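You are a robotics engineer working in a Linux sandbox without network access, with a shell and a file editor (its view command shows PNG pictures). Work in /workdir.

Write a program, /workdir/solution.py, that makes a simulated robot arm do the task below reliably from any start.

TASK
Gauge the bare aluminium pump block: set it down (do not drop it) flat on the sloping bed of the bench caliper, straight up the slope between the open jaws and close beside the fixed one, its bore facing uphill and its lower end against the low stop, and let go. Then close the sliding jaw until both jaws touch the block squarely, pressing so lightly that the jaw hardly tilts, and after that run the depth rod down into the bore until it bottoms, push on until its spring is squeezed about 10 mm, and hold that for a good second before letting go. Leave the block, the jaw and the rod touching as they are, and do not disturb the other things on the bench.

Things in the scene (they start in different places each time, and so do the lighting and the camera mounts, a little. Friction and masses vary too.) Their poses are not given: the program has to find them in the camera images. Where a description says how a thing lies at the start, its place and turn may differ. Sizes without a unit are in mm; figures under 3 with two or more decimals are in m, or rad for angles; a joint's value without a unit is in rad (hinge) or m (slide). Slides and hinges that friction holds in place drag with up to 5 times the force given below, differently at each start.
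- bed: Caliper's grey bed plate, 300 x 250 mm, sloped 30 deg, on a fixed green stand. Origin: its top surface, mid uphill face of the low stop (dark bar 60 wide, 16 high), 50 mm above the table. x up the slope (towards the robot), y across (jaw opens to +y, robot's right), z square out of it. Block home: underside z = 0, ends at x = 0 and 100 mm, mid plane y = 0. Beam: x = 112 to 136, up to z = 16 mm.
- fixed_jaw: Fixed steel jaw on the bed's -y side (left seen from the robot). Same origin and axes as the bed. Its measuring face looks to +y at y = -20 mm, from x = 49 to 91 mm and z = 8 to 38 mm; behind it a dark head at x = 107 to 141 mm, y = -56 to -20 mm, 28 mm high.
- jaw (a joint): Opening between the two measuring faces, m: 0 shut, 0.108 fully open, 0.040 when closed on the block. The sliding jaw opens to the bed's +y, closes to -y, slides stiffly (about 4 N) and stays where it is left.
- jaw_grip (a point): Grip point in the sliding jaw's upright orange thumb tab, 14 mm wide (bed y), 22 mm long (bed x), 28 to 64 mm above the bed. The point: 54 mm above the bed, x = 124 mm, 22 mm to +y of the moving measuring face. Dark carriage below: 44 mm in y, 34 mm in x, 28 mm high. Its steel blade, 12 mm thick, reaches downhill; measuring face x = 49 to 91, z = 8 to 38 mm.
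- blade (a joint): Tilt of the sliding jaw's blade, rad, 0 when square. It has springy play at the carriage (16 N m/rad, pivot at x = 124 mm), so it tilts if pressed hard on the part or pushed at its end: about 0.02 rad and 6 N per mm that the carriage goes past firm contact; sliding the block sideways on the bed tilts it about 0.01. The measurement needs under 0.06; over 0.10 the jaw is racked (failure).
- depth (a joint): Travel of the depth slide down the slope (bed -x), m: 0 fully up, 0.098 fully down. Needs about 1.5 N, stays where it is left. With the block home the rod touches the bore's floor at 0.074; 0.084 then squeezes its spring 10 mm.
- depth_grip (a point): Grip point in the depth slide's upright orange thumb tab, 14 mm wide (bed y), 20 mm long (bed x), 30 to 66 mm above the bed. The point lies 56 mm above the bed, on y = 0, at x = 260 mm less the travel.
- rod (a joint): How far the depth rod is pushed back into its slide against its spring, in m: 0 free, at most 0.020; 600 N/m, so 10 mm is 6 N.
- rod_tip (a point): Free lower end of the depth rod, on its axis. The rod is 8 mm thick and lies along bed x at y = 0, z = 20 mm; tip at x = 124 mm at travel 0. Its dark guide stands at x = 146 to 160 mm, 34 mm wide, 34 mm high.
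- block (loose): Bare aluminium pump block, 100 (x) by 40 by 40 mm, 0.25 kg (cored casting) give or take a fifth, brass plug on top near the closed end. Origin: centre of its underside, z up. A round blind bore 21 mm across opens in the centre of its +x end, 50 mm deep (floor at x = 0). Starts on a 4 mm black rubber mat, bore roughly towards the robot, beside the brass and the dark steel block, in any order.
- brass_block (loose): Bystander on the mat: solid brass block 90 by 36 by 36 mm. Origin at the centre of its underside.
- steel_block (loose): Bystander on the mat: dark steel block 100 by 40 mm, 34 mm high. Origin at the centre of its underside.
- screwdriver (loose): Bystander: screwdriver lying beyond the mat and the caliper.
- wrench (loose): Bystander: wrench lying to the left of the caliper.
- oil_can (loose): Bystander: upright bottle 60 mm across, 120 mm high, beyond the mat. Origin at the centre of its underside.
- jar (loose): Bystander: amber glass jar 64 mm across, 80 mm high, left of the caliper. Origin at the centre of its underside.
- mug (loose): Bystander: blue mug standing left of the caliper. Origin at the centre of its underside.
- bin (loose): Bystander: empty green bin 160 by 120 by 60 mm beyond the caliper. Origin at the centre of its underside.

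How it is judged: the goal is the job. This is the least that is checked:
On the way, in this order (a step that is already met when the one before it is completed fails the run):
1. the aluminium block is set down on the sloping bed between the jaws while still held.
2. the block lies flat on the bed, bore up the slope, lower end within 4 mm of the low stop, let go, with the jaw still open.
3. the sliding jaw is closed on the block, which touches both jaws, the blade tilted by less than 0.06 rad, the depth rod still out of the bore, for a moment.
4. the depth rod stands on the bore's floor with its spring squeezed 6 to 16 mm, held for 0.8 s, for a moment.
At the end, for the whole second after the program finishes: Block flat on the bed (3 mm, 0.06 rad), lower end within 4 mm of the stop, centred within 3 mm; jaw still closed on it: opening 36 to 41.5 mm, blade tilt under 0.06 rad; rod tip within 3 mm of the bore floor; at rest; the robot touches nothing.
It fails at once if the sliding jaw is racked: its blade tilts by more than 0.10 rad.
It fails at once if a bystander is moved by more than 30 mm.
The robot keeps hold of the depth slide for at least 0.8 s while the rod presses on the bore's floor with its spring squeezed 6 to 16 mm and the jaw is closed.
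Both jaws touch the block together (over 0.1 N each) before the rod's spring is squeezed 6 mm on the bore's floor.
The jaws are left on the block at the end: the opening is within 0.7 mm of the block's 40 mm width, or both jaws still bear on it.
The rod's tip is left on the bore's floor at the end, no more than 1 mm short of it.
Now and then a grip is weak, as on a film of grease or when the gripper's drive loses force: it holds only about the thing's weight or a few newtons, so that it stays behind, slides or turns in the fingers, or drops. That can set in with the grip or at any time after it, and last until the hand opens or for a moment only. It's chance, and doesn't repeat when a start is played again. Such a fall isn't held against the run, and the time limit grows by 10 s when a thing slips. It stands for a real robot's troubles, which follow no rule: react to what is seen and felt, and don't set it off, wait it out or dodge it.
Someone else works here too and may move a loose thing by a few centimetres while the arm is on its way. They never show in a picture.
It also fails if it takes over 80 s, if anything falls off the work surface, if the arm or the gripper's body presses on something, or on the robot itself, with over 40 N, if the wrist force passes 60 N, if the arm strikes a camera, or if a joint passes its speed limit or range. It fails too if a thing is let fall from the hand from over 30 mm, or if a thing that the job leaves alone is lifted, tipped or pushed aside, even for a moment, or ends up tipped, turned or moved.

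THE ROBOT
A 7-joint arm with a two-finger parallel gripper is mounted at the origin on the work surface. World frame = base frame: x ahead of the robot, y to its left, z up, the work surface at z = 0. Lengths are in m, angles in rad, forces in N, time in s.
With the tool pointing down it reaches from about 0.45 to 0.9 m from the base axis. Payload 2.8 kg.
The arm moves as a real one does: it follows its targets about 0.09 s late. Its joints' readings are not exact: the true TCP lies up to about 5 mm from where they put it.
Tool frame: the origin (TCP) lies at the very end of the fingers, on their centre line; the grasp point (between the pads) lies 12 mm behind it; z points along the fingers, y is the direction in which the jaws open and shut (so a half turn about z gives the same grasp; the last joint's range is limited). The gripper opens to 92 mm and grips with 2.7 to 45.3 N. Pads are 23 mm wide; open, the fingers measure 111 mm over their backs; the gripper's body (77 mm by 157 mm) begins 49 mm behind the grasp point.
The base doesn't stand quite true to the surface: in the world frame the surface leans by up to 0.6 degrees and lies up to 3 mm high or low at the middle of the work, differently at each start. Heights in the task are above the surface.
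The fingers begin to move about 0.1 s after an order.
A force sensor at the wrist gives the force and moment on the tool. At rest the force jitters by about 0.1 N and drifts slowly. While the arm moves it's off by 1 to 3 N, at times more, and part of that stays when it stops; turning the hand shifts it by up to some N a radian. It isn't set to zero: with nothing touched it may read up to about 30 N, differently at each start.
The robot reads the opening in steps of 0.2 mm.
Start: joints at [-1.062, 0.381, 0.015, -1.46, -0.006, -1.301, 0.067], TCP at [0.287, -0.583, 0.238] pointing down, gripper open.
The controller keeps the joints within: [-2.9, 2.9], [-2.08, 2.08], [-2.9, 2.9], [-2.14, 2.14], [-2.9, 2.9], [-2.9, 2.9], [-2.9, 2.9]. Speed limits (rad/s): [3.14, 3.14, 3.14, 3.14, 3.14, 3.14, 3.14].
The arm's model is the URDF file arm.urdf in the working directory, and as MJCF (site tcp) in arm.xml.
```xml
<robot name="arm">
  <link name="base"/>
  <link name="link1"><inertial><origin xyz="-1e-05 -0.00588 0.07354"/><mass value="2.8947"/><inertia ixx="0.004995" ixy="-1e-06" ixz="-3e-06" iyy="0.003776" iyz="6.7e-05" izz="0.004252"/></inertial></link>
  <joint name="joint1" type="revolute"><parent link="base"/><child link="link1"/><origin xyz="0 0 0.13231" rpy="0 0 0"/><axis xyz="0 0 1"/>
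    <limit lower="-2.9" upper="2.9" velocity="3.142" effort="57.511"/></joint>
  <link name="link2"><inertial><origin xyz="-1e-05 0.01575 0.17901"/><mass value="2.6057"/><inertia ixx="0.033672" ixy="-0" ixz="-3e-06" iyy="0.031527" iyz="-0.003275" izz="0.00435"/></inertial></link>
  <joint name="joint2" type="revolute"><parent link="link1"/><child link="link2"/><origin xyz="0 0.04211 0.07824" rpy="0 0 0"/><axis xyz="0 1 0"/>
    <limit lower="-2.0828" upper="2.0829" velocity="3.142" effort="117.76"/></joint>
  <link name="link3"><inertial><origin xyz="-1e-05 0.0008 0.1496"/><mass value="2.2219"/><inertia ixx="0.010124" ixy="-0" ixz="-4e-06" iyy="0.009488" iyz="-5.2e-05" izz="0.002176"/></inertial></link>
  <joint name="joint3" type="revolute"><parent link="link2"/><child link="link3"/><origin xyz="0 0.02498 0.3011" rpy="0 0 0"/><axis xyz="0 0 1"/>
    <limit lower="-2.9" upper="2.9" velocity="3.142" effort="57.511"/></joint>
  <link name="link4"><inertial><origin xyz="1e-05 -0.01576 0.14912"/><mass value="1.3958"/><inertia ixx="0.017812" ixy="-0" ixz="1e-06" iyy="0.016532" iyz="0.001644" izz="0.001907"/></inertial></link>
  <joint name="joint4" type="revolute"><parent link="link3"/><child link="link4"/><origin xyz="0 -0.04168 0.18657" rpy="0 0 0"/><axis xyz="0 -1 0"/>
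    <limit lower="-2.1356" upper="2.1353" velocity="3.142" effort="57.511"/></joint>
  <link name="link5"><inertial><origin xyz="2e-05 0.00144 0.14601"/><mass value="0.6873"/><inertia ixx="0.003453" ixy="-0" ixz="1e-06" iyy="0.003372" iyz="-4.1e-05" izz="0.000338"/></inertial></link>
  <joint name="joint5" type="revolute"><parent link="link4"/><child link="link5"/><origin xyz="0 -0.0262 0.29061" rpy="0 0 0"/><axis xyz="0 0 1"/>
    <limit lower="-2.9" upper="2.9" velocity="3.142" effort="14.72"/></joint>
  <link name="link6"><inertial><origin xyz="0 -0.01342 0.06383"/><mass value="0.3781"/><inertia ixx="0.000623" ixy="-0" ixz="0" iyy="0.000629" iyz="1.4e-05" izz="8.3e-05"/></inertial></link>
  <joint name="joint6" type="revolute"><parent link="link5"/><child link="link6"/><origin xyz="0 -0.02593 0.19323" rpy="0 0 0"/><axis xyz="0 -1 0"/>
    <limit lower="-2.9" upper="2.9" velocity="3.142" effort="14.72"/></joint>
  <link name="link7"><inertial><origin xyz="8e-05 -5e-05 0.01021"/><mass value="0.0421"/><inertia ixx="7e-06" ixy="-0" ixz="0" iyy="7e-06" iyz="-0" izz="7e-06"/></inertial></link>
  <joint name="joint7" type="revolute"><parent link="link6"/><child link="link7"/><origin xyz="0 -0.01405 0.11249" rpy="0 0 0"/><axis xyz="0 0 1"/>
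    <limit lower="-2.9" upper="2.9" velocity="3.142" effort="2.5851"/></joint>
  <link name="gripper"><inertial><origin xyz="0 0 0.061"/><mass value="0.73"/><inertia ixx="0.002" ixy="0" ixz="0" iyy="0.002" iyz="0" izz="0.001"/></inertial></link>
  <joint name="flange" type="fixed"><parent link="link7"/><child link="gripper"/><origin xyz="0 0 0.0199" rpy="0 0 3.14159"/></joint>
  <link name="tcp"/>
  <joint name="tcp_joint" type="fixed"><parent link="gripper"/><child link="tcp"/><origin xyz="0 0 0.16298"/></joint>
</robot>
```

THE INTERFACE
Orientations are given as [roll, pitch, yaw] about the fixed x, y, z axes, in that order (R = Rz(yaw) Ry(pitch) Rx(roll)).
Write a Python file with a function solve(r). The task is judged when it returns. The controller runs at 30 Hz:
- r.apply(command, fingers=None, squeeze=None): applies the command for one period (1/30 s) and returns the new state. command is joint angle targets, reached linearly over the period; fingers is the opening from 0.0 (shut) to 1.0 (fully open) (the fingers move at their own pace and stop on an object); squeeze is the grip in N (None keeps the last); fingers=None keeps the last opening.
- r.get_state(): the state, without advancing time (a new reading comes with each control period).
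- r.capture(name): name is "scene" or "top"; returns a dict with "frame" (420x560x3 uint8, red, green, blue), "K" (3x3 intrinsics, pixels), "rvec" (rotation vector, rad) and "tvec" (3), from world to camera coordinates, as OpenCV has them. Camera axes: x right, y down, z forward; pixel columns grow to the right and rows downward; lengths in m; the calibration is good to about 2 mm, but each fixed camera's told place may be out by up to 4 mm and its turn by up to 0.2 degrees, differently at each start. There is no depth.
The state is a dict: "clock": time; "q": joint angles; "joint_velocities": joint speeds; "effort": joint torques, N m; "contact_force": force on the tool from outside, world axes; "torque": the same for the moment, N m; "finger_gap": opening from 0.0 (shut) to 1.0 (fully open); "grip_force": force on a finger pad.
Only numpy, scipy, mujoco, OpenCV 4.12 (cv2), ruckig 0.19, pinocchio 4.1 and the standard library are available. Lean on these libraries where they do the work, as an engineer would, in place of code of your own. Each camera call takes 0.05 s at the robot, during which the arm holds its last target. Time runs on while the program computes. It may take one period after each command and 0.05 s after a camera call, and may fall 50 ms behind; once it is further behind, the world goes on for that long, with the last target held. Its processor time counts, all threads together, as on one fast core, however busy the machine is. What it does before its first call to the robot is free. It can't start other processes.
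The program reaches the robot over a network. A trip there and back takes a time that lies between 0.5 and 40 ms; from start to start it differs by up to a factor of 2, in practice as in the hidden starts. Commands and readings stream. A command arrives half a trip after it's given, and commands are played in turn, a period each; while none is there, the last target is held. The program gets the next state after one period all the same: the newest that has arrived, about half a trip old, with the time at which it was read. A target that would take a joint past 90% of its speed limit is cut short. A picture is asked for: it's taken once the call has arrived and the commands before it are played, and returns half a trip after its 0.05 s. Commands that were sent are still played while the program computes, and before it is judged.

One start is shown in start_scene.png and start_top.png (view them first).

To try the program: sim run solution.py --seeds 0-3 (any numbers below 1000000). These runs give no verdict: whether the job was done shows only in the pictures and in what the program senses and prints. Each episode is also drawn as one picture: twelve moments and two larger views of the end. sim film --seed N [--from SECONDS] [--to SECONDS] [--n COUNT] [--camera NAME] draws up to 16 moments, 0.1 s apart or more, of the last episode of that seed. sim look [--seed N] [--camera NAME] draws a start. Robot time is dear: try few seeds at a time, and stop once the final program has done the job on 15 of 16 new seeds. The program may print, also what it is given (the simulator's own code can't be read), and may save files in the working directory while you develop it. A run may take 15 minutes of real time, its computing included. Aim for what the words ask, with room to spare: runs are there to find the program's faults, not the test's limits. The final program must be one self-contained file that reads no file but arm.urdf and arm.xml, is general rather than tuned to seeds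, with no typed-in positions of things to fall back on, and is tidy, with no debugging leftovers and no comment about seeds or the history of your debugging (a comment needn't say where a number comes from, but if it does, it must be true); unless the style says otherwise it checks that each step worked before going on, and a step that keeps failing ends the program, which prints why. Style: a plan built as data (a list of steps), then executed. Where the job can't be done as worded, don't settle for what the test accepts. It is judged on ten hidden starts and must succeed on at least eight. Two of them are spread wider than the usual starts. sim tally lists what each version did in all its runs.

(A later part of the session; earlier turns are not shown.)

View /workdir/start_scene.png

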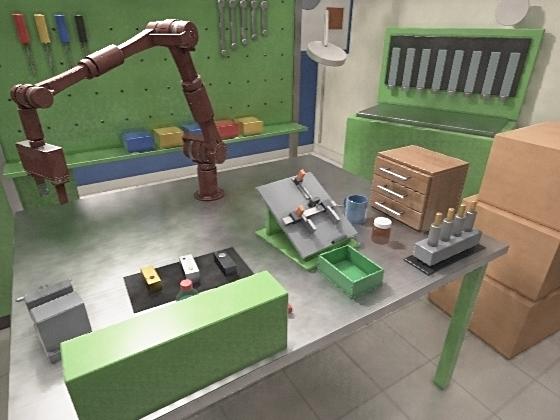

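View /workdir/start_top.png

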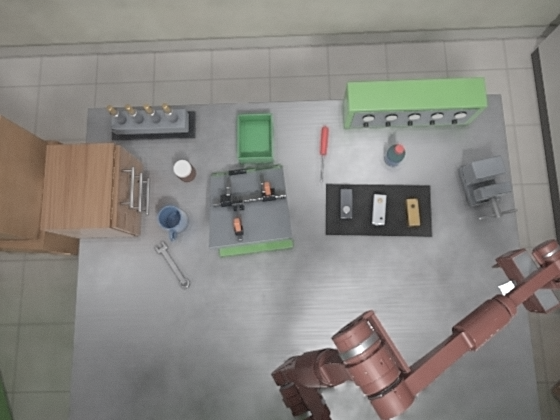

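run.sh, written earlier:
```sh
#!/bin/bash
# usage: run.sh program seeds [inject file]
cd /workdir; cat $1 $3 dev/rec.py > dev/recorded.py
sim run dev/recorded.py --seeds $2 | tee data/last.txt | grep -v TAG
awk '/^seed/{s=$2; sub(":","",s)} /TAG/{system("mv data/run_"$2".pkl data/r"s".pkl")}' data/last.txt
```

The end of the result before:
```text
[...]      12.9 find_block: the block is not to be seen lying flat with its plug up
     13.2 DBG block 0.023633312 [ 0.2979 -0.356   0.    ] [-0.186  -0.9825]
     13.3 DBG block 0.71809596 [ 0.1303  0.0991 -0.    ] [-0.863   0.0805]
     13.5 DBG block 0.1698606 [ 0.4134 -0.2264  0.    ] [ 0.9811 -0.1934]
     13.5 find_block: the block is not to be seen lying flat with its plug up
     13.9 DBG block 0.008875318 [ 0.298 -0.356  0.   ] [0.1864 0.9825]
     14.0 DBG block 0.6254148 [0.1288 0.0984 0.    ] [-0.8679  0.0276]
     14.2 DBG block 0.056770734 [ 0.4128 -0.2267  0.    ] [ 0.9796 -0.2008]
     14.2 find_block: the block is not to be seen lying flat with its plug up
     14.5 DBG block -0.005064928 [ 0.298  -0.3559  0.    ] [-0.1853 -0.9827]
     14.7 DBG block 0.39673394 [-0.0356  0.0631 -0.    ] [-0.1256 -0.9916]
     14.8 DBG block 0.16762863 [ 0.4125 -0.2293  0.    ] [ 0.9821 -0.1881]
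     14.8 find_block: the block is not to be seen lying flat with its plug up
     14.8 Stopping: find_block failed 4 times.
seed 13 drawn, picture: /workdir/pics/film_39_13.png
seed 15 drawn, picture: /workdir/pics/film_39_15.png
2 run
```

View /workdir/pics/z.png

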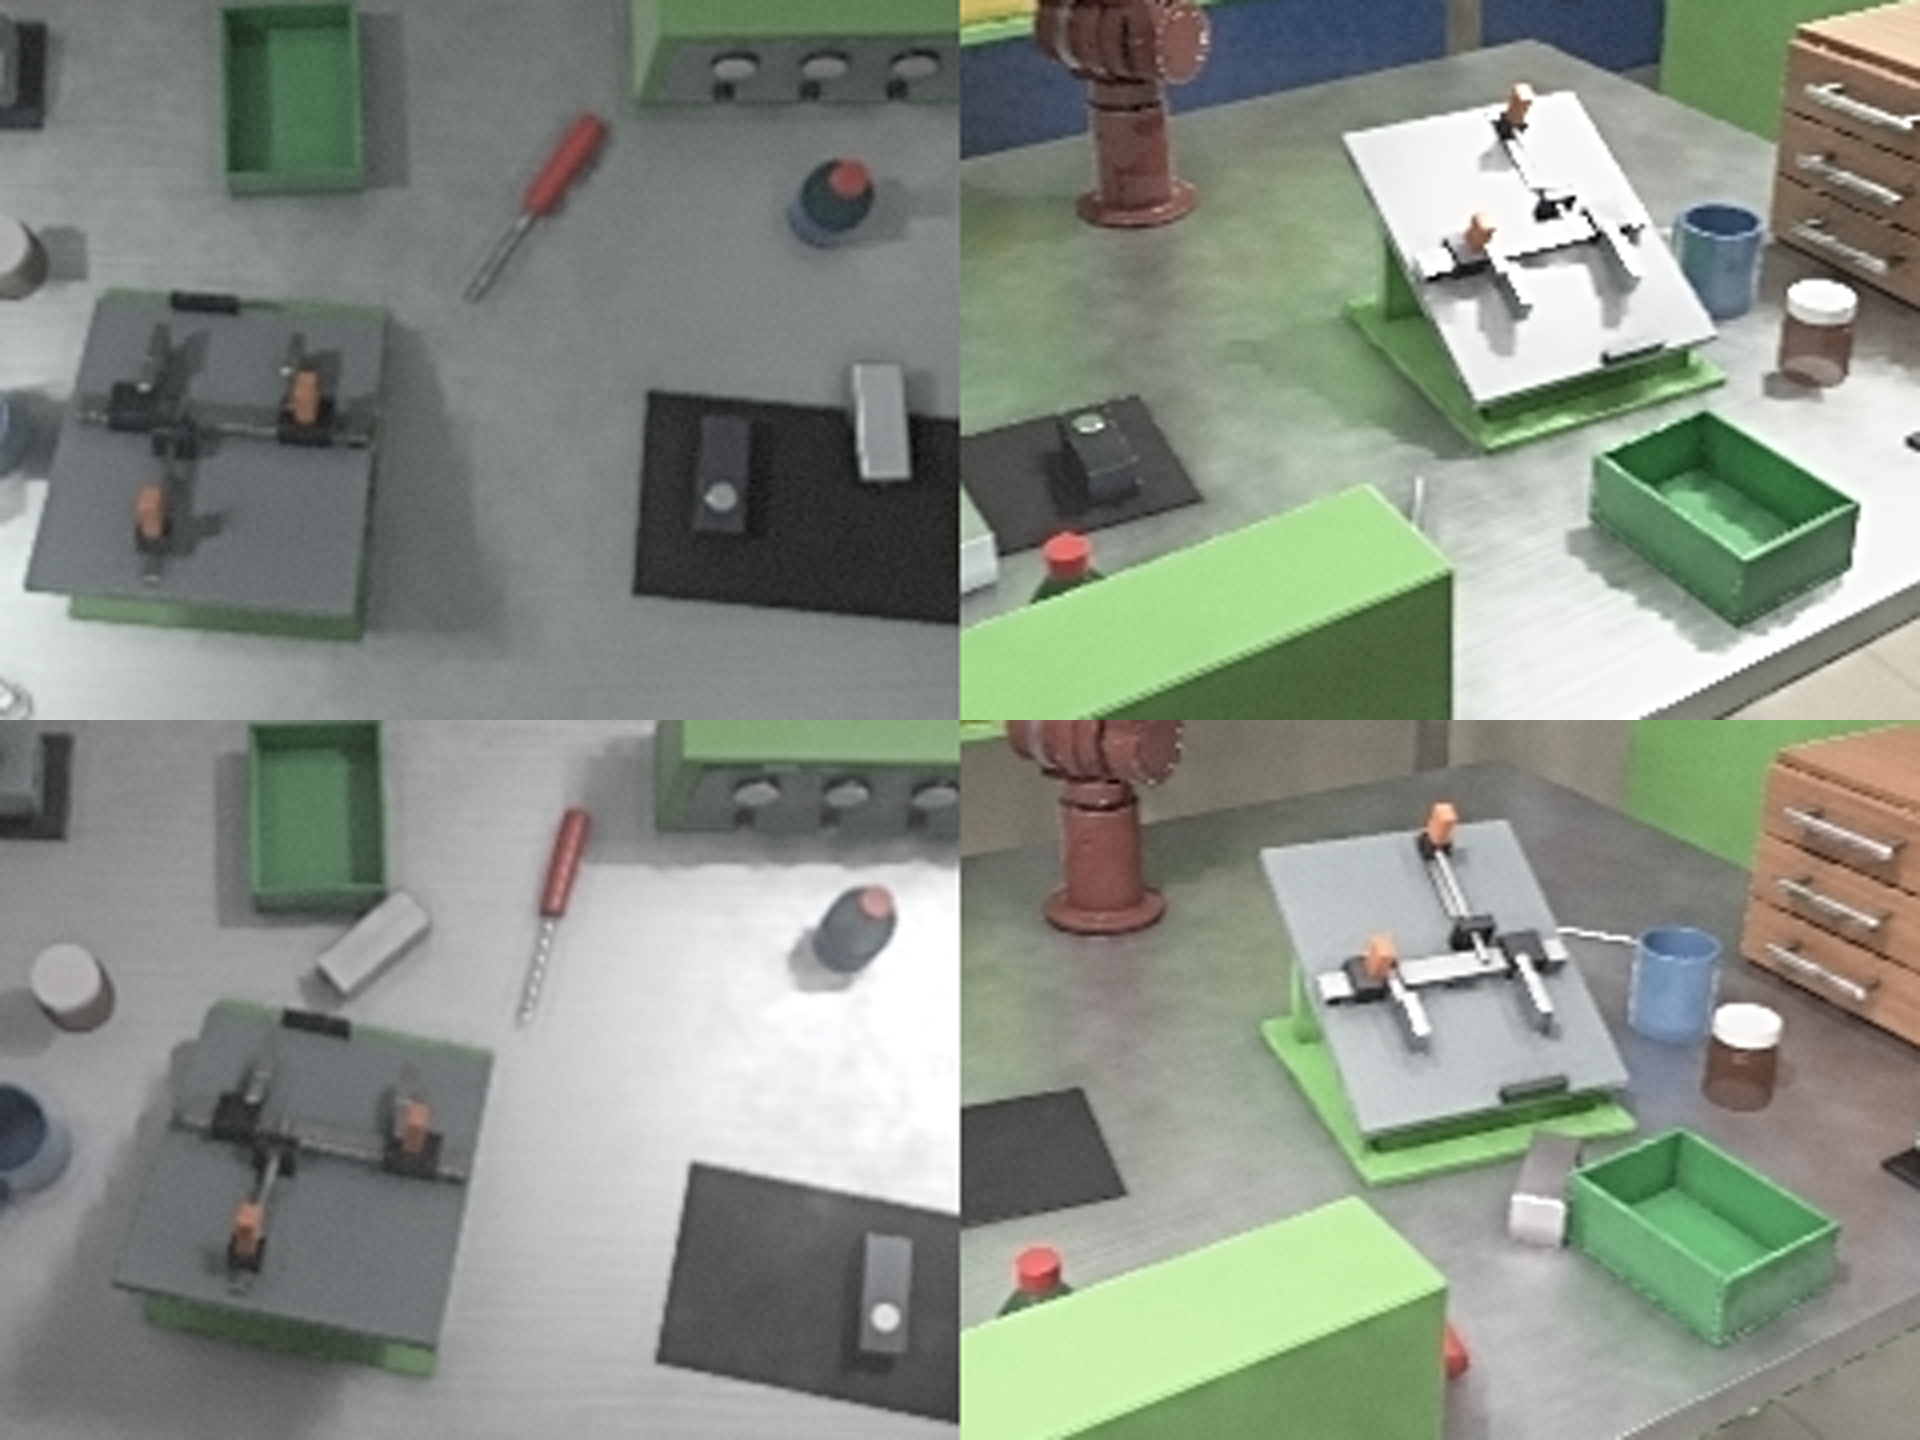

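```bash
cd /workdir; PYTHONPATH=dev python - <<'E'
from ed import *
between("def carry(job):","    job.arm.move(job.holding(CARRY_Z)",'''def carry(job):
    """Bring the block in from the side to plumb above its place, where a slip does least harm."""
    beside = job.bed @ pose(70 * MM, 220 * MM, 110 * MM, pitch=SLOPE)
    over = job.bed @ pose(92 * MM, job.landing()[1], 88 * MM)
''')
rep('''    def jaw_tab(self, z):''','''    def landing(self):
        """(x, y) on the bed with room round the block, and for the fingers between the jaws."""
        return np.array([min(BEAM_X, ROD_TIP_X - self.travel) / 2,
                         min((self.opening - BLOCK_WIDTH) / 2, 20 * MM)])

    def jaw_tab(self, z):''')
between("    middle = np.array([min(BEAM_X, ROD_TIP_X - job","    for _ in range(3):","    spot, start = job.landing(), 26 * MM\n")
rep("lower_block(job, middle, start)","lower_block(job, job.landing(), start)")
rep("@ job.grip, speed=0.1)","@ job.grip, speed=0.15)")
rep("grip = pose(z=BLOCK_GRIP_Z + PAD_DEPTH, pitch=lean)","grip = pose(BALANCE_X, 0, BLOCK_GRIP_Z + PAD_DEPTH, pitch=lean)")
rep("BEAM_X = ","BALANCE_X = -3 * MM         # the bore moves the block's centre of mass towards the closed end\nBEAM_X = ")
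rep("abs(tipping) < 0.03 +","abs(tipping) < 0.035 +")
save()
E
sed -i "s/^_PLANS=.*/_PLANS={'0.02603':[(1,1.15,.4,'drop'),(4,1.2,9,'weak')], '0.02627':[(1,3.3,.5,'drop'),(2,1.3,9,'weak')]}/" dev/inj.py
dev/run.sh solution.py 13,15,16,17,19,20 dev/inj.py | grep -v "DBG caliper"
```

```text
seed 13: ran (72.8 s, 2.25 s of it while the program computed)
  peaks (forces smoothed over 0.04 s; joint_speed as a share of its limit): {'wrist_N': 8.56, 'joint_speed': 0.43}
  printed:
      0.9 DBG block 3.5943182 [ 0.4741 -0.3706  0.    ] [-0.9451 -0.3267]
      6.3 DBG tipping -0.0015878257942814565
      7.0 carry: the grip was lost
     10.2 DBG block 3.6782348 [ 0.4752 -0.3691  0.    ] [-0.9401 -0.3409]
     15.4 DBG tipping 0.010292610538556875
     20.6 DBG down [54.635 20.   ] 0.2102901371793488 [53.7478  9.659 ]
     21.7 DBG stop 50.66905124880922
     28.9 DBG seat 0.7720818229154635 [24.1303  0.3812 12.4381]
     31.7 DBG check 50.33135592021961 2.6473040857276247 0.0028264885853033737 0.20463665
     31.7 check_block: the block is not seen lying against the stop beside the fixed jaw
     34.0 DBG block 0.08731047 [ 0.4593 -0.4621  0.    ] [ 0.992  -0.1263]
     34.2 DBG block 1.9127392 [0.0506 0.0026 0.    ] [-0.8627  0.076 ]
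     42.1 DBG seat 0.15077736705849368 [24.6415  0.1004 11.7482]
     44.9 DBG check 50.40843245620438 2.437174175032577 0.003046599228145301 0.22465189
     44.9 check_block: the block is not seen lying against the stop beside the fixed jaw
     47.3 DBG block -0.40977672 [ 0.4614 -0.4624  0.    ] [-0.9917  0.1285]
     47.4 DBG block 2.1206274 [ 0.0506  0.0026 -0.    ] [-0.8626  0.077 ]
     55.4 DBG seat 0.018621351979971893 [24.6369 -0.0753 11.7629]
     58.2 DBG check 50.46780969599125 2.4726938389578637 0.0030171073686151256 0.20638147
     58.2 check_block: the block is not seen lying against the stop beside the fixed jaw
     60.6 DBG block 0.24152835 [ 0.4598 -0.4622  0.    ] [ 0.9922 -0.1248]
     60.8 DBG block 1.8360971 [ 0.0507  0.0026 -0.    ] [-0.8626  0.0769]
     68.6 DBG seat -0.049784748364938014 [24.736  -0.093  11.7665]
     71.4 DBG check 50.401023820132764 2.4335932061744985 0.0020407215887571824 0.2201859
     71.4 check_block: the block is not seen lying against the stop beside the fixed jaw
     71.4 Stopping: check_block failed 4 times.
seed 15: ran (16.23 s, 2.91 s of it while the program computed)
  peaks (forces smoothed over 0.04 s; joint_speed as a share of its limit): {'wrist_N': 18.34, 'joint_speed': 0.43}
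  printed:
      0.9 DBG block 2.8373444 [ 0.4119 -0.2284  0.    ] [-0.9592  0.2827]
      6.0 DBG tipping -0.011731675306771397
      9.0 set_down: the grip was lost
     12.5 DBG block -0.012544799 [ 0.2981 -0.3532  0.    ] [0.1857 0.9826]
     12.7 DBG block 0.3950432 [0.0818 0.0287 0.    ] [-0.1108 -0.9931]
     12.9 DBG block -2.155404 [0.6118 0.1212 0.    ] [-0.7017  0.7125]
     12.9 find_block: the block is not to be seen lying flat with its plug up
     13.2 DBG block 0.0039006816 [ 0.298  -0.3559  0.    ] [0.1861 0.9825]
     13.4 DBG block 0.33287552 [0.0827 0.0288 0.    ] [-0.0859 -0.9949]
     13.6 DBG block -1.4820687 [0.6116 0.121  0.    ] [-0.7     0.7141]
     13.6 find_block: the block is not to be seen lying flat with its plug up
     13.9 DBG block 0.012300443 [ 0.298  -0.3558  0.    ] [0.1857 0.9826]
     14.1 DBG block 0.33784127 [ 0.0824  0.0284 -0.    ] [-0.108  -0.9934]
     14.3 DBG block -1.4008847 [0.6117 0.1212 0.    ] [-0.7037  0.7105]
     14.3 find_block: the block is not to be seen lying flat with its plug up
     14.6 DBG block -0.0014101621 [ 0.2979 -0.3561  0.    ] [0.1864 0.9825]
     14.7 DBG block 0.30367437 [0.0823 0.0288 0.    ] [-0.1052 -0.9936]
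     14.9 DBG block -0.8068458 [0.6118 0.1215 0.    ] [-0.6901  0.7237]
     14.9 find_block: the block is not to be seen lying flat with its plug up
     14.9 Stopping: find_block failed 4 times.
seed 16: ran (44.45 s, 1.12 s of it while the program computed)
  peaks (forces smoothed over 0.04 s; joint_speed as a share of its limit): {'wrist_N': 19.77, 'joint_speed': 0.51}
  printed:
      1.0 DBG block 3.6290724 [ 0.5482 -0.0917  0.    ] [-0.5224 -0.8527]
      6.5 DBG tipping 0.0014543700809715177
     11.4 DBG down [56. 20.] -1.2800500398283339 [38.9419 11.8833]
     12.3 DBG stop 55.36778642145308
     18.4 DBG seat -0.1949538590462313 [27.7001 -0.2177 11.0631]
     21.2 DBG check 50.33356756935383 1.6599561040011128 0.011607549154135557 3.0801895
     23.5 DBG jaw 87.70064278355495 87.59617579610544
     27.4 DBG closed 39.34772584542874 5.8660577661641735
     32.8 DBG depth 4.017066941493971 7.190244951221629
     38.0 DBG floor 70.18392804628418 10.013524551429494 9.215606144851966
     43.1 Done. The cameras show opening 39.8 mm, depth travel 82.9 mm, block 0.9 mm from the stop, 1.8 mm off centre.
seed 17: ran (45.63 s, 1.0 s of it while the program computed)
  peaks (forces smoothed over 0.04 s; joint_speed as a share of its limit): {'wrist_N': 14.02, 'joint_speed': 0.48}
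  printed:
      0.9 DBG block 4.070597 [ 0.4652 -0.3716  0.    ] [-0.9748  0.223 ]
      5.8 DBG tipping -0.007759804425521665
      9.9 DBG down [56. 20.] 21.978735659322943 [-51.8651 -26.2654]
     12.2 DBG down [61. 20.] 7.153925066483011 [ 17.9915 -18.7649]
     13.2 DBG stop 56.95533336275028
     19.1 DBG seat 5.906196176682212 [27.7719  5.7751 17.3686]
     21.9 DBG check 50.87124152150469 0.5986810218634039 -0.002802489213026737 2.8932438
     24.2 DBG jaw 93.53910994339407 95.23031901842515
     28.2 DBG closed 38.72942162414851 5.5689765411975
     33.5 DBG depth 5.991193967558836 5.393678365819452
     39.2 DBG floor 74.22242111910523 9.99456651615839 9.781258868204269
     44.3 Done. The cameras show opening 40.7 mm, depth travel 81.8 mm, block 0.7 mm from the stop, 0.4 mm off centre.
seed 19: ran (43.72 s, 1.02 s of it while the program computed)
  peaks (forces smoothed over 0.04 s; joint_speed as a share of its limit): {'wrist_N': 11.83, 'joint_speed': 0.47}
  printed:
      0.9 DBG block 3.2981322 [ 0.5528 -0.3093  0.    ] [-0.9767 -0.2148]
      6.1 DBG tipping 0.015582915890231926
     10.8 DBG down [56. 20.] 3.63464080742914 [ 43.2425 -13.1952]
     12.1 DBG stop 48.66228045889176
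     18.0 DBG seat 3.655930682225884 [22.116   3.5968 16.2766]
     20.8 DBG check 50.94171718680267 1.4029002518349223 0.0048694546408260386 4.2602596
     23.0 DBG jaw 82.26127860114518 82.03001193892135
     26.5 DBG closed 39.34225842139996 5.772087347618827
     31.8 DBG depth 9.084096740535305 9.100337293829424
     37.3 DBG floor 73.36865910665496 10.073146653742745 9.951338041330782
     42.4 Done. The cameras show opening 40.2 mm, depth travel 77.8 mm, block 1.4 mm from the stop, 1.3 mm off centre.
seed 20: ran (44.84 s, 0.98 s of it while the program computed)
  peaks (forces smoothed over 0.04 s; joint_speed as a share of its limit): {'wrist_N': 19.14, 'joint_speed': 0.47}
  printed:
      0.9 DBG block 3.0156305 [ 0.5429 -0.3451  0.    ] [-0.8489 -0.5286]
      6.3 DBG tipping -0.0013628470539247747
     11.5 DBG down [56. 20.] -3.6876638621481503 [ 7.568  12.1181]
     12.4 DBG stop 54.17330277664699
     18.6 DBG seat -1.627682114667934 [27.8879 -1.6782  8.3717]
     21.4 DBG check 50.201735158767356 -0.09833655513369007 0.005173469161400278 3.9201226
     23.6 DBG jaw 95.12543423119843 96.03457921830272
     27.9 DBG closed 38.80519019093563 5.636051347815339
     33.2 DBG depth 7.100379904498762 7.716338806474085
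     38.5 DBG floor 71.74600065661026 10.00249928494977 9.814930767390026
     43.5 Done. The cameras show opening 39.7 mm, depth travel 81.1 mm, block 1.0 mm from the stop, -0.1 mm off centre.
seed 13 drawn, picture: /workdir/pics/film_45_13.png
seed 15 drawn, picture: /workdir/pics/film_45_15.png
seed 16 drawn, picture: /workdir/pics/film_45_16.png
seed 17 drawn, picture: /workdir/pics/film_45_17.png
seed 19 drawn, picture: /workdir/pics/film_45_19.png
seed 20 drawn, picture: /workdir/pics/film_45_20.png
6 run
```

```bash
cd /workdir; python dev/chk.py 13 15; python dev/plot.py 15 2.96 7.5 12
```

View /workdir/pics/z.png

View /workdir/pics/p15.png

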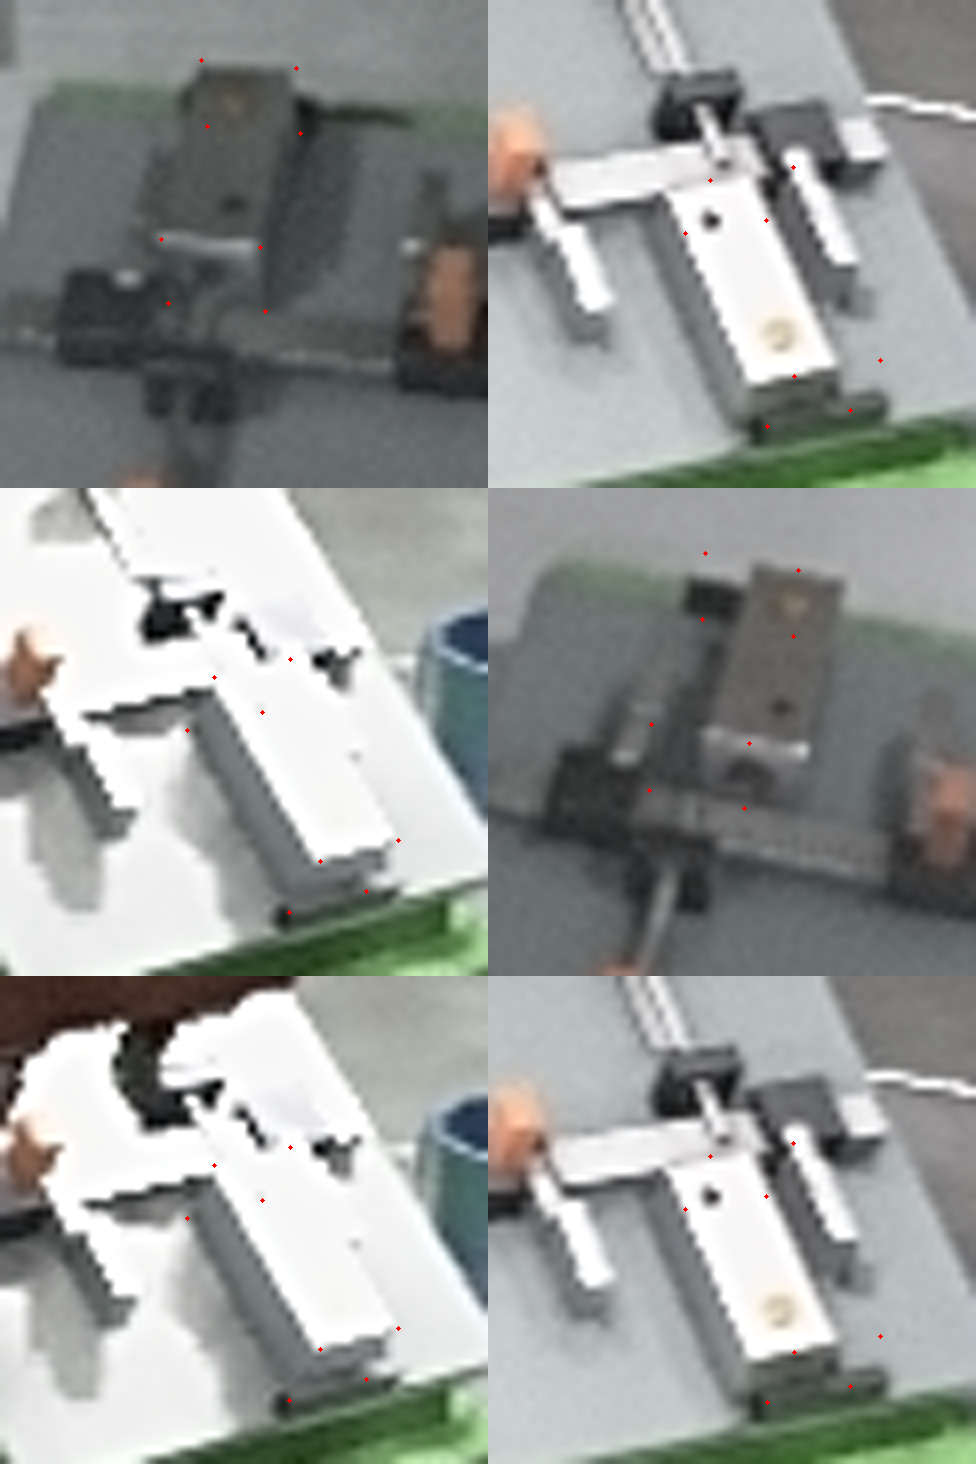

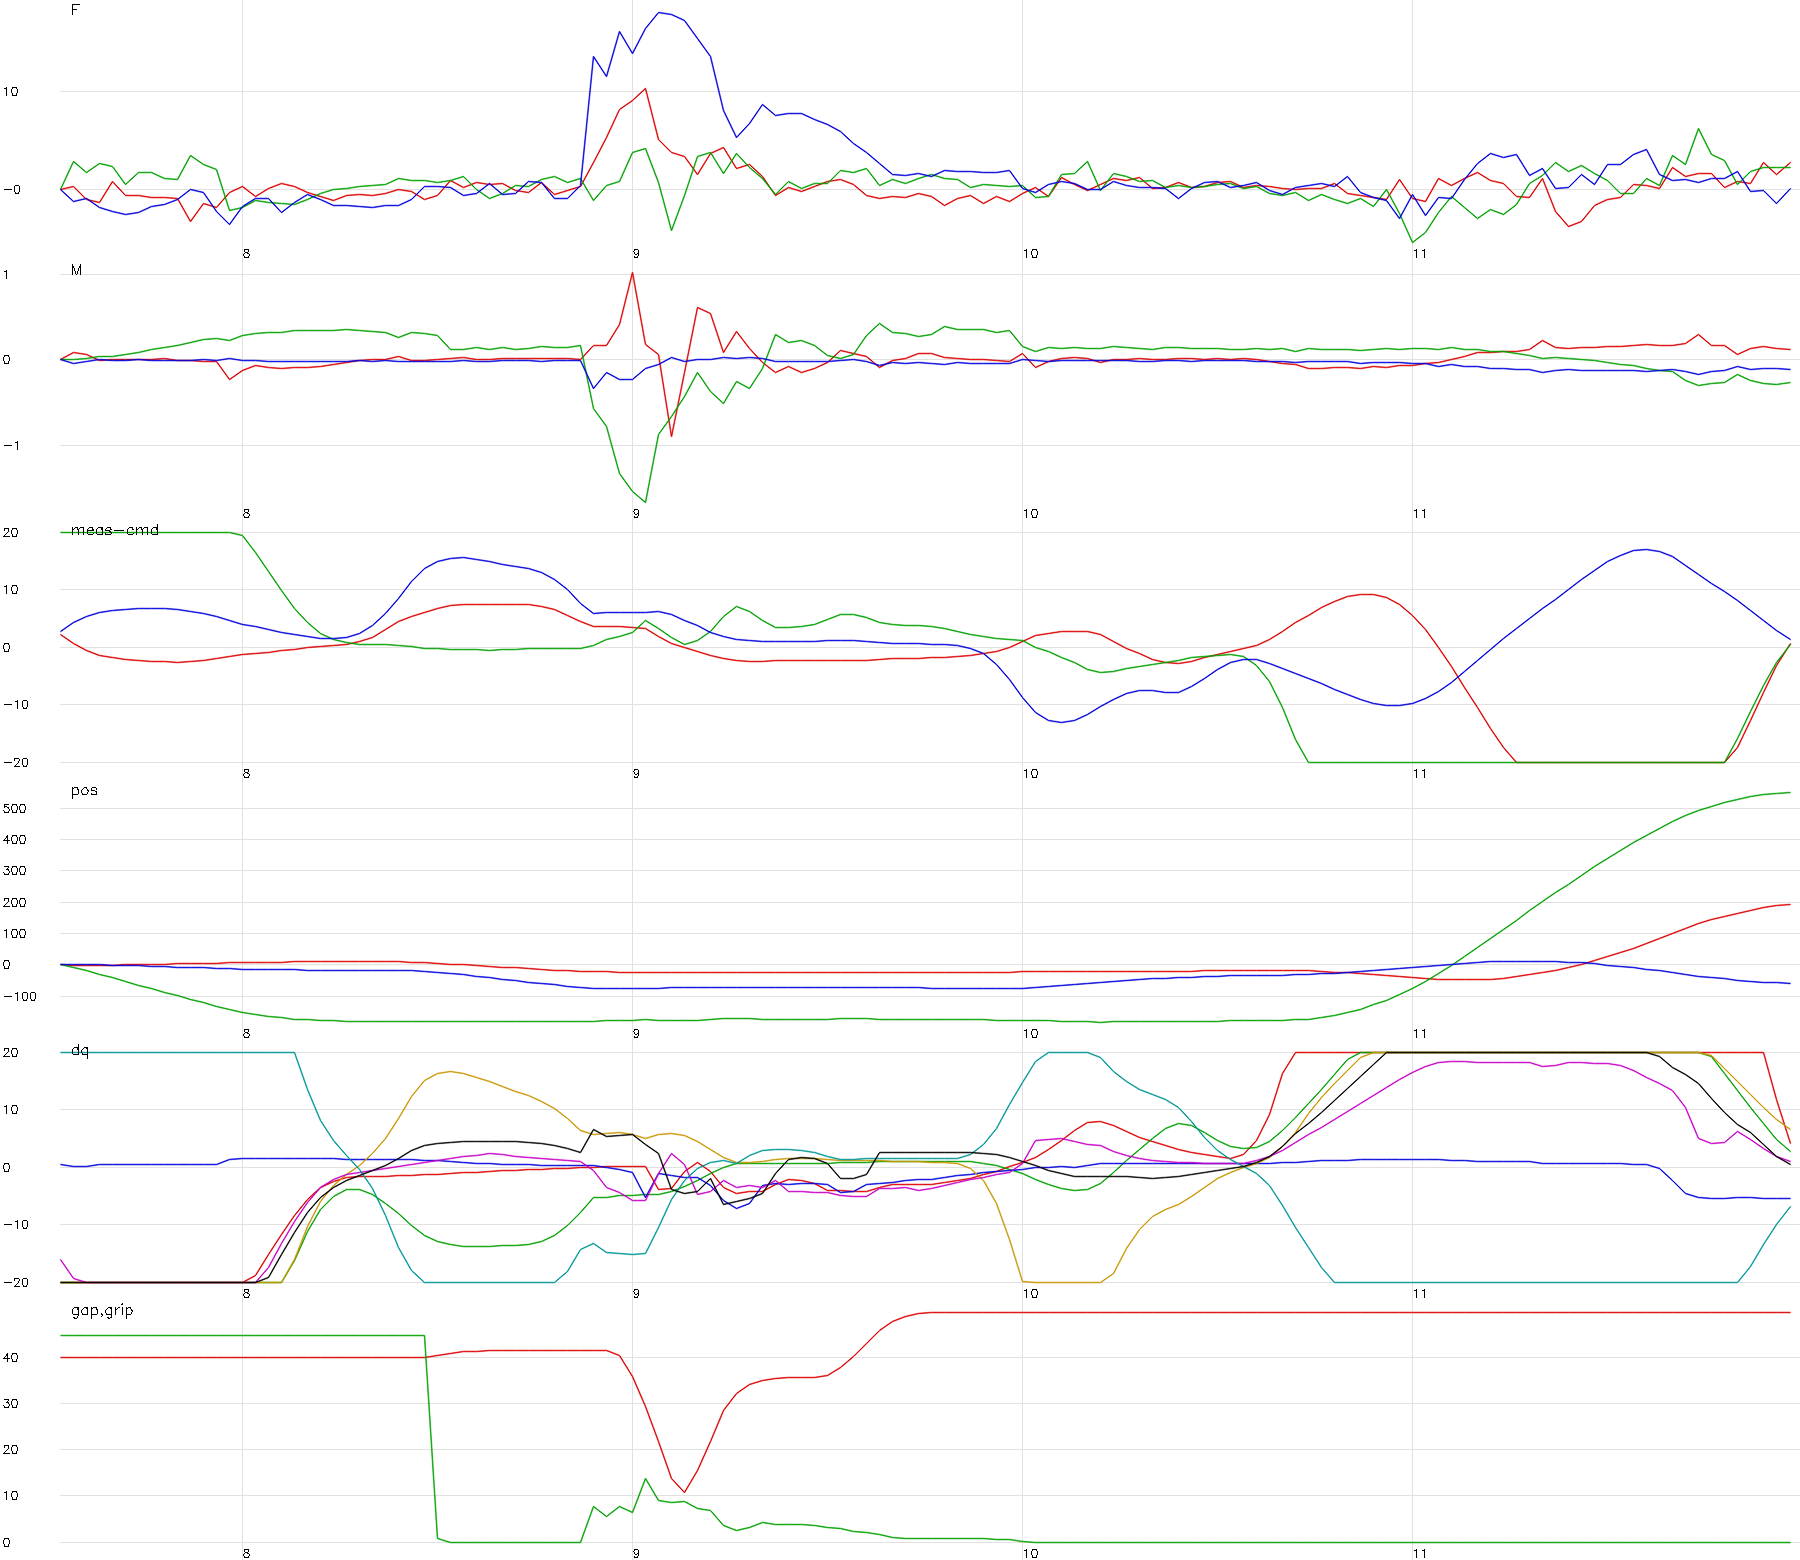

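```bash
cd /workdir; PYTHONPATH=dev python - <<'E'
from ed import *
between("def block_shaped_spots(","    u, v = np.mgrid",'''def block_shaped_spots(view, feature):
    """The three (x, y, yaw) within reach at which a block's top best covers a high feature."""
    cell = 3 * MM
    x, y = np.mgrid[0.3:0.9:cell, -0.65:0.45:cell]
    flat = view.sample(feature, np.dstack([x, y, np.full_like(x, MAT_HEIGHT + BLOCK_WIDTH)]))
''')
between("    return [(x[i], y[i], yaw[i])","def block_moved",'''    return [(x[i], y[i], yaw[i]) for i in sorted(peaks, key=lambda i: -best[i])[:3]]


def places_near(spots, x_reach, y_reach, turn):
    """A grid of (x, y, yaw) round each spot, pointing either way."""
    offsets = list(itertools.product(np.arange(-x_reach, x_reach + MM, 2 * MM),
                                     np.arange(-y_reach, y_reach + MM, 2 * MM),
                                     np.arange(-turn, turn + 0.01, 0.05)))
    return np.concatenate([np.add(offsets, (x, y, yaw + way))
                           for x, y, yaw in spots for way in (0, np.pi)])


FACE_POINTS = [*itertools.product((-12, 0, 12), (-11, 0, 11)),
               *itertools.product((24, 32, 40), (-11, -5))]
PLUG_POINTS = list(itertools.product((-34, -30, -26), (-4, 0, 4)))
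PORT_POINTS = list(itertools.product((28, 30, 32), (7, 9, 11)))


def block_likeness(view, plane, places):
    """Per (x, y, yaw): over 1 if an even face with the brass plug and dark port shows there."""
    x, y, yaw = places.T[:, :, None]

    def colours(points):
        u, v = np.transpose(points) * MM
        grid = np.broadcast_arrays(x + u * np.cos(yaw) - v * np.sin(yaw),
                                   y + u * np.sin(yaw) + v * np.cos(yaw), BLOCK_WIDTH + MM)
        return view.sample(view.image, transform(plane, np.dstack(grid))) + 1

    def yellow(rgb):
        return np.mean((rgb[..., 0] - rgb[..., 2]) / rgb.mean(2), axis=1)

    face, plug, port = colours(FACE_POINTS), colours(PLUG_POINTS), colours(PORT_POINTS)
    level = np.median(face.mean(2), axis=1)
    return np.min([(yellow(plug) - yellow(face)) / 0.04,
                   (1 - port.mean(2).min(1) / level) / 0.15,
                   0.2 * level / (face.mean(2).std(1) + 1)], axis=0)


def locate_block(views, plane, places):
    """The block's (x, y, yaw) on the plane if it lies plug up at one of the places, else None."""
    def likeness(some):
        return np.max([block_likeness(view, plane, some) for view in views], axis=0)

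    scores = np.concatenate([likeness(some) for some in np.array_split(places, 4)])
    place, _ = fit(views, lambda x, y, yaw: block_model(plane @ pose(x, y, yaw=yaw)),
                   places[scores.argmax()], (1.5 * MM, 1.5 * MM, 0.03), (0.02, 0.02, 0.3))
    print("DBG block", scores.max(), likeness(place[None]), place)
    return place if likeness(place[None])[0] > 1 else None


def locate_between_jaws(views, bed):
    return locate_block(views, bed, places_near([(55 * MM, 24 * MM, 0)], 8 * MM, 28 * MM, 0.5))


def newcomers(before, now):
    """Where the picture has changed, leaving out black mat that has been uncovered."""
    difference = abs(cv2.GaussianBlur(now.image - before.image, (0, 0), 0.7)).max(2)
    return np.minimum(difference, 20) * (now.image.mean(2) > before.image.mean(2) / 2)


''')
between("    first_top, first_scene = job.first_views","\n\ndef balanced_grip",'''    plane = pose(z=MAT_HEIGHT)
    spots = block_shaped_spots(top, top.image.min(2))
    place = locate_block([top], plane, places_near(spots, 6 * MM, 4 * MM, 0.1))
    if place is None:
        plane = job.bed
        place = locate_between_jaws([top, scene], job.bed_seen)
    if place is None:
        plane = pose()
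        spots = block_shaped_spots(top, newcomers(job.first_view, top))
        place = locate_block([top], plane, places_near(spots, 20 * MM, 20 * MM, 0.3))
    require(place is not None, "the block is not to be seen lying flat with its plug up")
    block = plane @ pose(*place[:2], yaw=place[2])
    job.block_stayed = job.block is not None and np.linalg.norm(place_in(job.block, block)) < 3 * MM
    job.block, job.block_on_bed, job.block_view = block, plane is job.bed, scene
''')
rep("Look for the block as a bright shape on the mat, else as a change on the bed or bench.","Look for the block on the mat, else between the jaws, else wherever the bench has changed.")
rep("        self.first_views = None         # (top, scene) with the arm at home and the bed empty","        self.first_view = None          # top view of the untouched bench")
rep("job.first_views = views","job.first_view = views[0]")
between("def check_block(job):","\n\ndef take_tab",'''def check_block(job):
    clear_view(job)
    place = locate_between_jaws(job.look("top", "scene"), job.bed_seen)
    require(place is not None and all(abs(place - (BLOCK_LENGTH / 2, 0, 0)) < (SIGHT, SIGHT, 0.1)),
            "the block is not seen lying against the stop beside the fixed jaw")
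''')
rep('''    arm.move(job.hover(), tab(HOVER_Z))
''','''    if arm.at_home:
        arm.swing(arm.inverse(shifted(tab(HOVER_Z), (0, 0, 60 * MM)), arm.q))
    arm.move(job.hover(), tab(HOVER_Z))
''')
import ed
ed.s=ed.s.replace("if np.allclose(arm.q, arm.home):","if arm.at_home:")
rep('''    @property
    def gap(self):''','''    @property
    def at_home(self):
        return np.allclose(self.q, self.home)

    @property
    def gap(self):''')
save()
E
cat > dev/loc.py <<'E'
from chk import *
import time,builtins
np.set_printoptions(precision=4,suppress=True,linewidth=170)
for s in (0,1,6,7,8,9,10,11,12,13,14,15,16,17,19,20):
    j,log,caps,marks=get(s); S.print=builtins.print; print('seed',s)
    i=max(k for k,c in enumerate(caps) if c[0]=='top')
    j.robot.capture=lambda n:caps[i+(n=='scene')][2]
    t=time.process_time()
    try: S.find_block(j); print('  on bed',j.block_on_bed,round(time.process_time()-t,2))
    except S.Fault as e: print(e)
    print('  empty:',S.locate_between_jaws([S.View(c,j.shifts[n]) for n,_,c in caps[:2]],j.bed))
E
OMP_NUM_THREADS=1 python dev/loc.py; OMP_NUM_THREADS=1 python dev/off.py | grep "DBG block"
```

```text
seed 0
DBG block 1.6452173 [0.0163] [ 0.5201 -0.2418  0.1412]
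DBG block 4.3693786 [3.0982] [ 0.0588 -0.0007 -0.0186]
  on bed True 0.28
DBG block 1.172698 [0.2412] [ 0.0569  0.0443 -0.08  ]
  empty: None
seed 1
DBG block 1.8074133 [0.2365] [ 0.5066 -0.369   0.2122]
DBG block 4.259614 [3.8508] [ 0.0512 -0.0016 -0.0113]
  on bed True 0.28
DBG block 1.2140447 [0.8752] [0.0567 0.0509 0.2336]
  empty: None
seed 6
DBG block 1.9540485 [0.0927] [ 0.4255 -0.3689  2.9357]
DBG block 4.2776494 [4.1283] [ 0.0508 -0.0006 -0.0052]
  on bed True 0.28
DBG block 1.2564777 [1.0754] [0.0483 0.0547 0.0664]
  empty: [0.0483 0.0547 0.0664]
seed 7
DBG block 1.7100607 [-0.0355] [ 0.4935 -0.2865  0.1825]
DBG block 3.222793 [3.1221] [ 0.0504  0.0004 -0.0185]
  on bed True 0.27
DBG block 0.6737639 [0.4644] [0.0596 0.0015 2.9021]
  empty: None
seed 8
DBG block 1.9807532 [-0.9754] [ 0.3902 -0.485   2.5152]
DBG block 4.09798 [3.4841] [ 0.0498 -0.0011 -0.0335]
  on bed True 0.29
DBG block 0.7580369 [0.7435] [ 0.0498  0.0516 -0.077 ]
  empty: None
seed 9
DBG block 2.069126 [0.2335] [ 0.4283 -0.1594  3.1222]
DBG block 3.3794527 [3.0648] [ 0.0529 -0.0015 -0.0445]
  on bed True 0.29
DBG block 0.7269959 [0.5226] [0.062  0.0046 0.2736]
  empty: None
seed 10
DBG block 1.8284538 [0.226] [ 0.5092 -0.3431  3.5558]
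DBG block 3.5565395 [3.4636] [ 0.0528  0.0004 -0.0097]
  on bed True 0.28
DBG block 0.7359789 [0.4678] [ 0.0622 -0.0023  0.0141]
  empty: None
seed 11
DBG block 2.165559 [0.212] [ 0.4569 -0.3753  2.5004]
DBG block 5.0234127 [4.9923] [ 0.0499 -0.0012 -0.0111]
  on bed True 0.29
DBG block 0.92702377 [0.3936] [0.0591 0.0039 2.7929]
  empty: None
seed 12
DBG block 1.7909327 [-1.0656] [ 0.3836 -0.1799  2.7559]
DBG block 3.6519494 [3.6246] [ 0.0507 -0.0021 -0.0464]
  on bed True 0.29
DBG block 1.5993568 [0.1655] [ 0.0465  0.0454 -0.2449]
  empty: None
seed 13
DBG block 1.8505462 [0.2431] [ 0.46   -0.4623  6.1521]
DBG block 2.6700106 [1.8643] [0.0507 0.0025 0.0031]
  on bed True 0.28
DBG block 0.7151059 [0.4136] [0.0529 0.0461 0.1516]
  empty: None
seed 14
DBG block 1.5058905 [0.0673] [ 0.6414 -0.3729  0.3521]
DBG block 3.8526359 [1.9534] [0.0514 0.0033 0.0516]
  on bed True 0.28
DBG block 0.85393816 [-0.0984] [0.0743 0.0459 0.0996]
  empty: None
seed 15
DBG block 1.5411626 [-0.3114] [ 0.3917 -0.4725  6.1868]
DBG block 3.3652127 [3.3133] [0.0507 0.0206 0.0098]
  on bed True 0.27
DBG block 0.8971178 [0.0196] [0.0557 0.0424 0.5456]
  empty: None
seed 16
DBG block 2.634846 [0.0129] [ 0.5995 -0.2097  3.8621]
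DBG block 4.4288816 [3.0431] [0.0504 0.0016 0.0105]
  on bed True 0.27
DBG block 1.4423597 [0.8995] [0.0719 0.0446 0.0079]
  empty: None
seed 17
DBG block 1.9949673 [-0.0834] [ 0.4515 -0.1444  3.0215]
DBG block 3.1924863 [3.121] [ 0.0505  0.0002 -0.0021]
  on bed True 0.28
DBG block 0.7527658 [0.3809] [0.0508 0.0447 0.1331]
  empty: None
seed 19
DBG block 2.1802628 [-0.3862] [ 0.4445 -0.094   3.5567]
DBG block 4.1180387 [3.9532] [ 0.051   0.0005 -0.0058]
  on bed True 0.27
DBG block 1.4346691 [-0.0436] [0.0591 0.045  3.498 ]
  empty: None
seed 20
DBG block 1.611948 [0.807] [ 0.4927 -0.2321  0.2692]
DBG block 4.270015 [4.2005] [ 0.0506 -0.0013 -0.0389]
  on bed True 0.27
DBG block 1.0926076 [0.3146] [ 0.052   0.0427 -0.0158]
  empty: None
DBG block 3.9668686 [3.9841] [ 0.5113 -0.3538  2.9709]
DBG block 3.5387602 [3.5712] [ 0.4615 -0.1856  3.2193]
DBG block 4.0374002 [3.7277] [ 0.5072 -0.2445  2.4979]
DBG block 3.8713174 [3.8686] [ 0.629  -0.1848  2.9485]
DBG block 3.2167242 [3.2215] [ 0.5197 -0.2849  2.9903]
DBG block 4.2256393 [4.1704] [ 0.531  -0.197   3.1048]
DBG block 3.661354 [3.7035] [ 0.4521 -0.2862  3.0316]
DBG block 3.5573711 [3.504] [ 0.4486 -0.0411  3.2648]
DBG block 3.9002078 [3.9278] [ 0.5276 -0.3032  2.4176]
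DBG block 4.0016537 [3.9689] [ 0.412  -0.2568  3.1975]
DBG block 3.795841 [3.7832] [ 0.4527 -0.1425  3.1828]
DBG block 4.199643 [4.2114] [ 0.4084 -0.4389  2.7605]
DBG block 3.9721117 [3.9478] [ 0.4518 -0.087   2.9262]
DBG block 3.6463597 [3.634] [ 0.4741 -0.3705  3.4749]
DBG block 3.0424087 [3.0089] [ 0.5705 -0.19    3.1114]
DBG block 2.9048786 [2.8275] [ 0.412  -0.2284  2.8549]
DBG block 3.9195285 [3.7125] [ 0.5481 -0.0916  4.1632]
DBG block 4.3877063 [4.2591] [ 0.4655 -0.3714  2.9174]
DBG block 3.4228826 [3.4377] [ 0.4807 -0.2203  3.2289]
DBG block 3.2968335 [3.3011] [ 0.5528 -0.3093  3.358 ]
DBG block 3.1416442 [3.108] [ 0.543  -0.3451  3.6994]
DBG block 3.7606938 [3.635] [ 0.5004 -0.3805  3.019 ]
DBG block 4.1141534 [4.0891] [ 0.5532 -0.3212  3.2262]
DBG block 2.957823 [2.9833] [ 0.487  -0.3127  2.7267]
```

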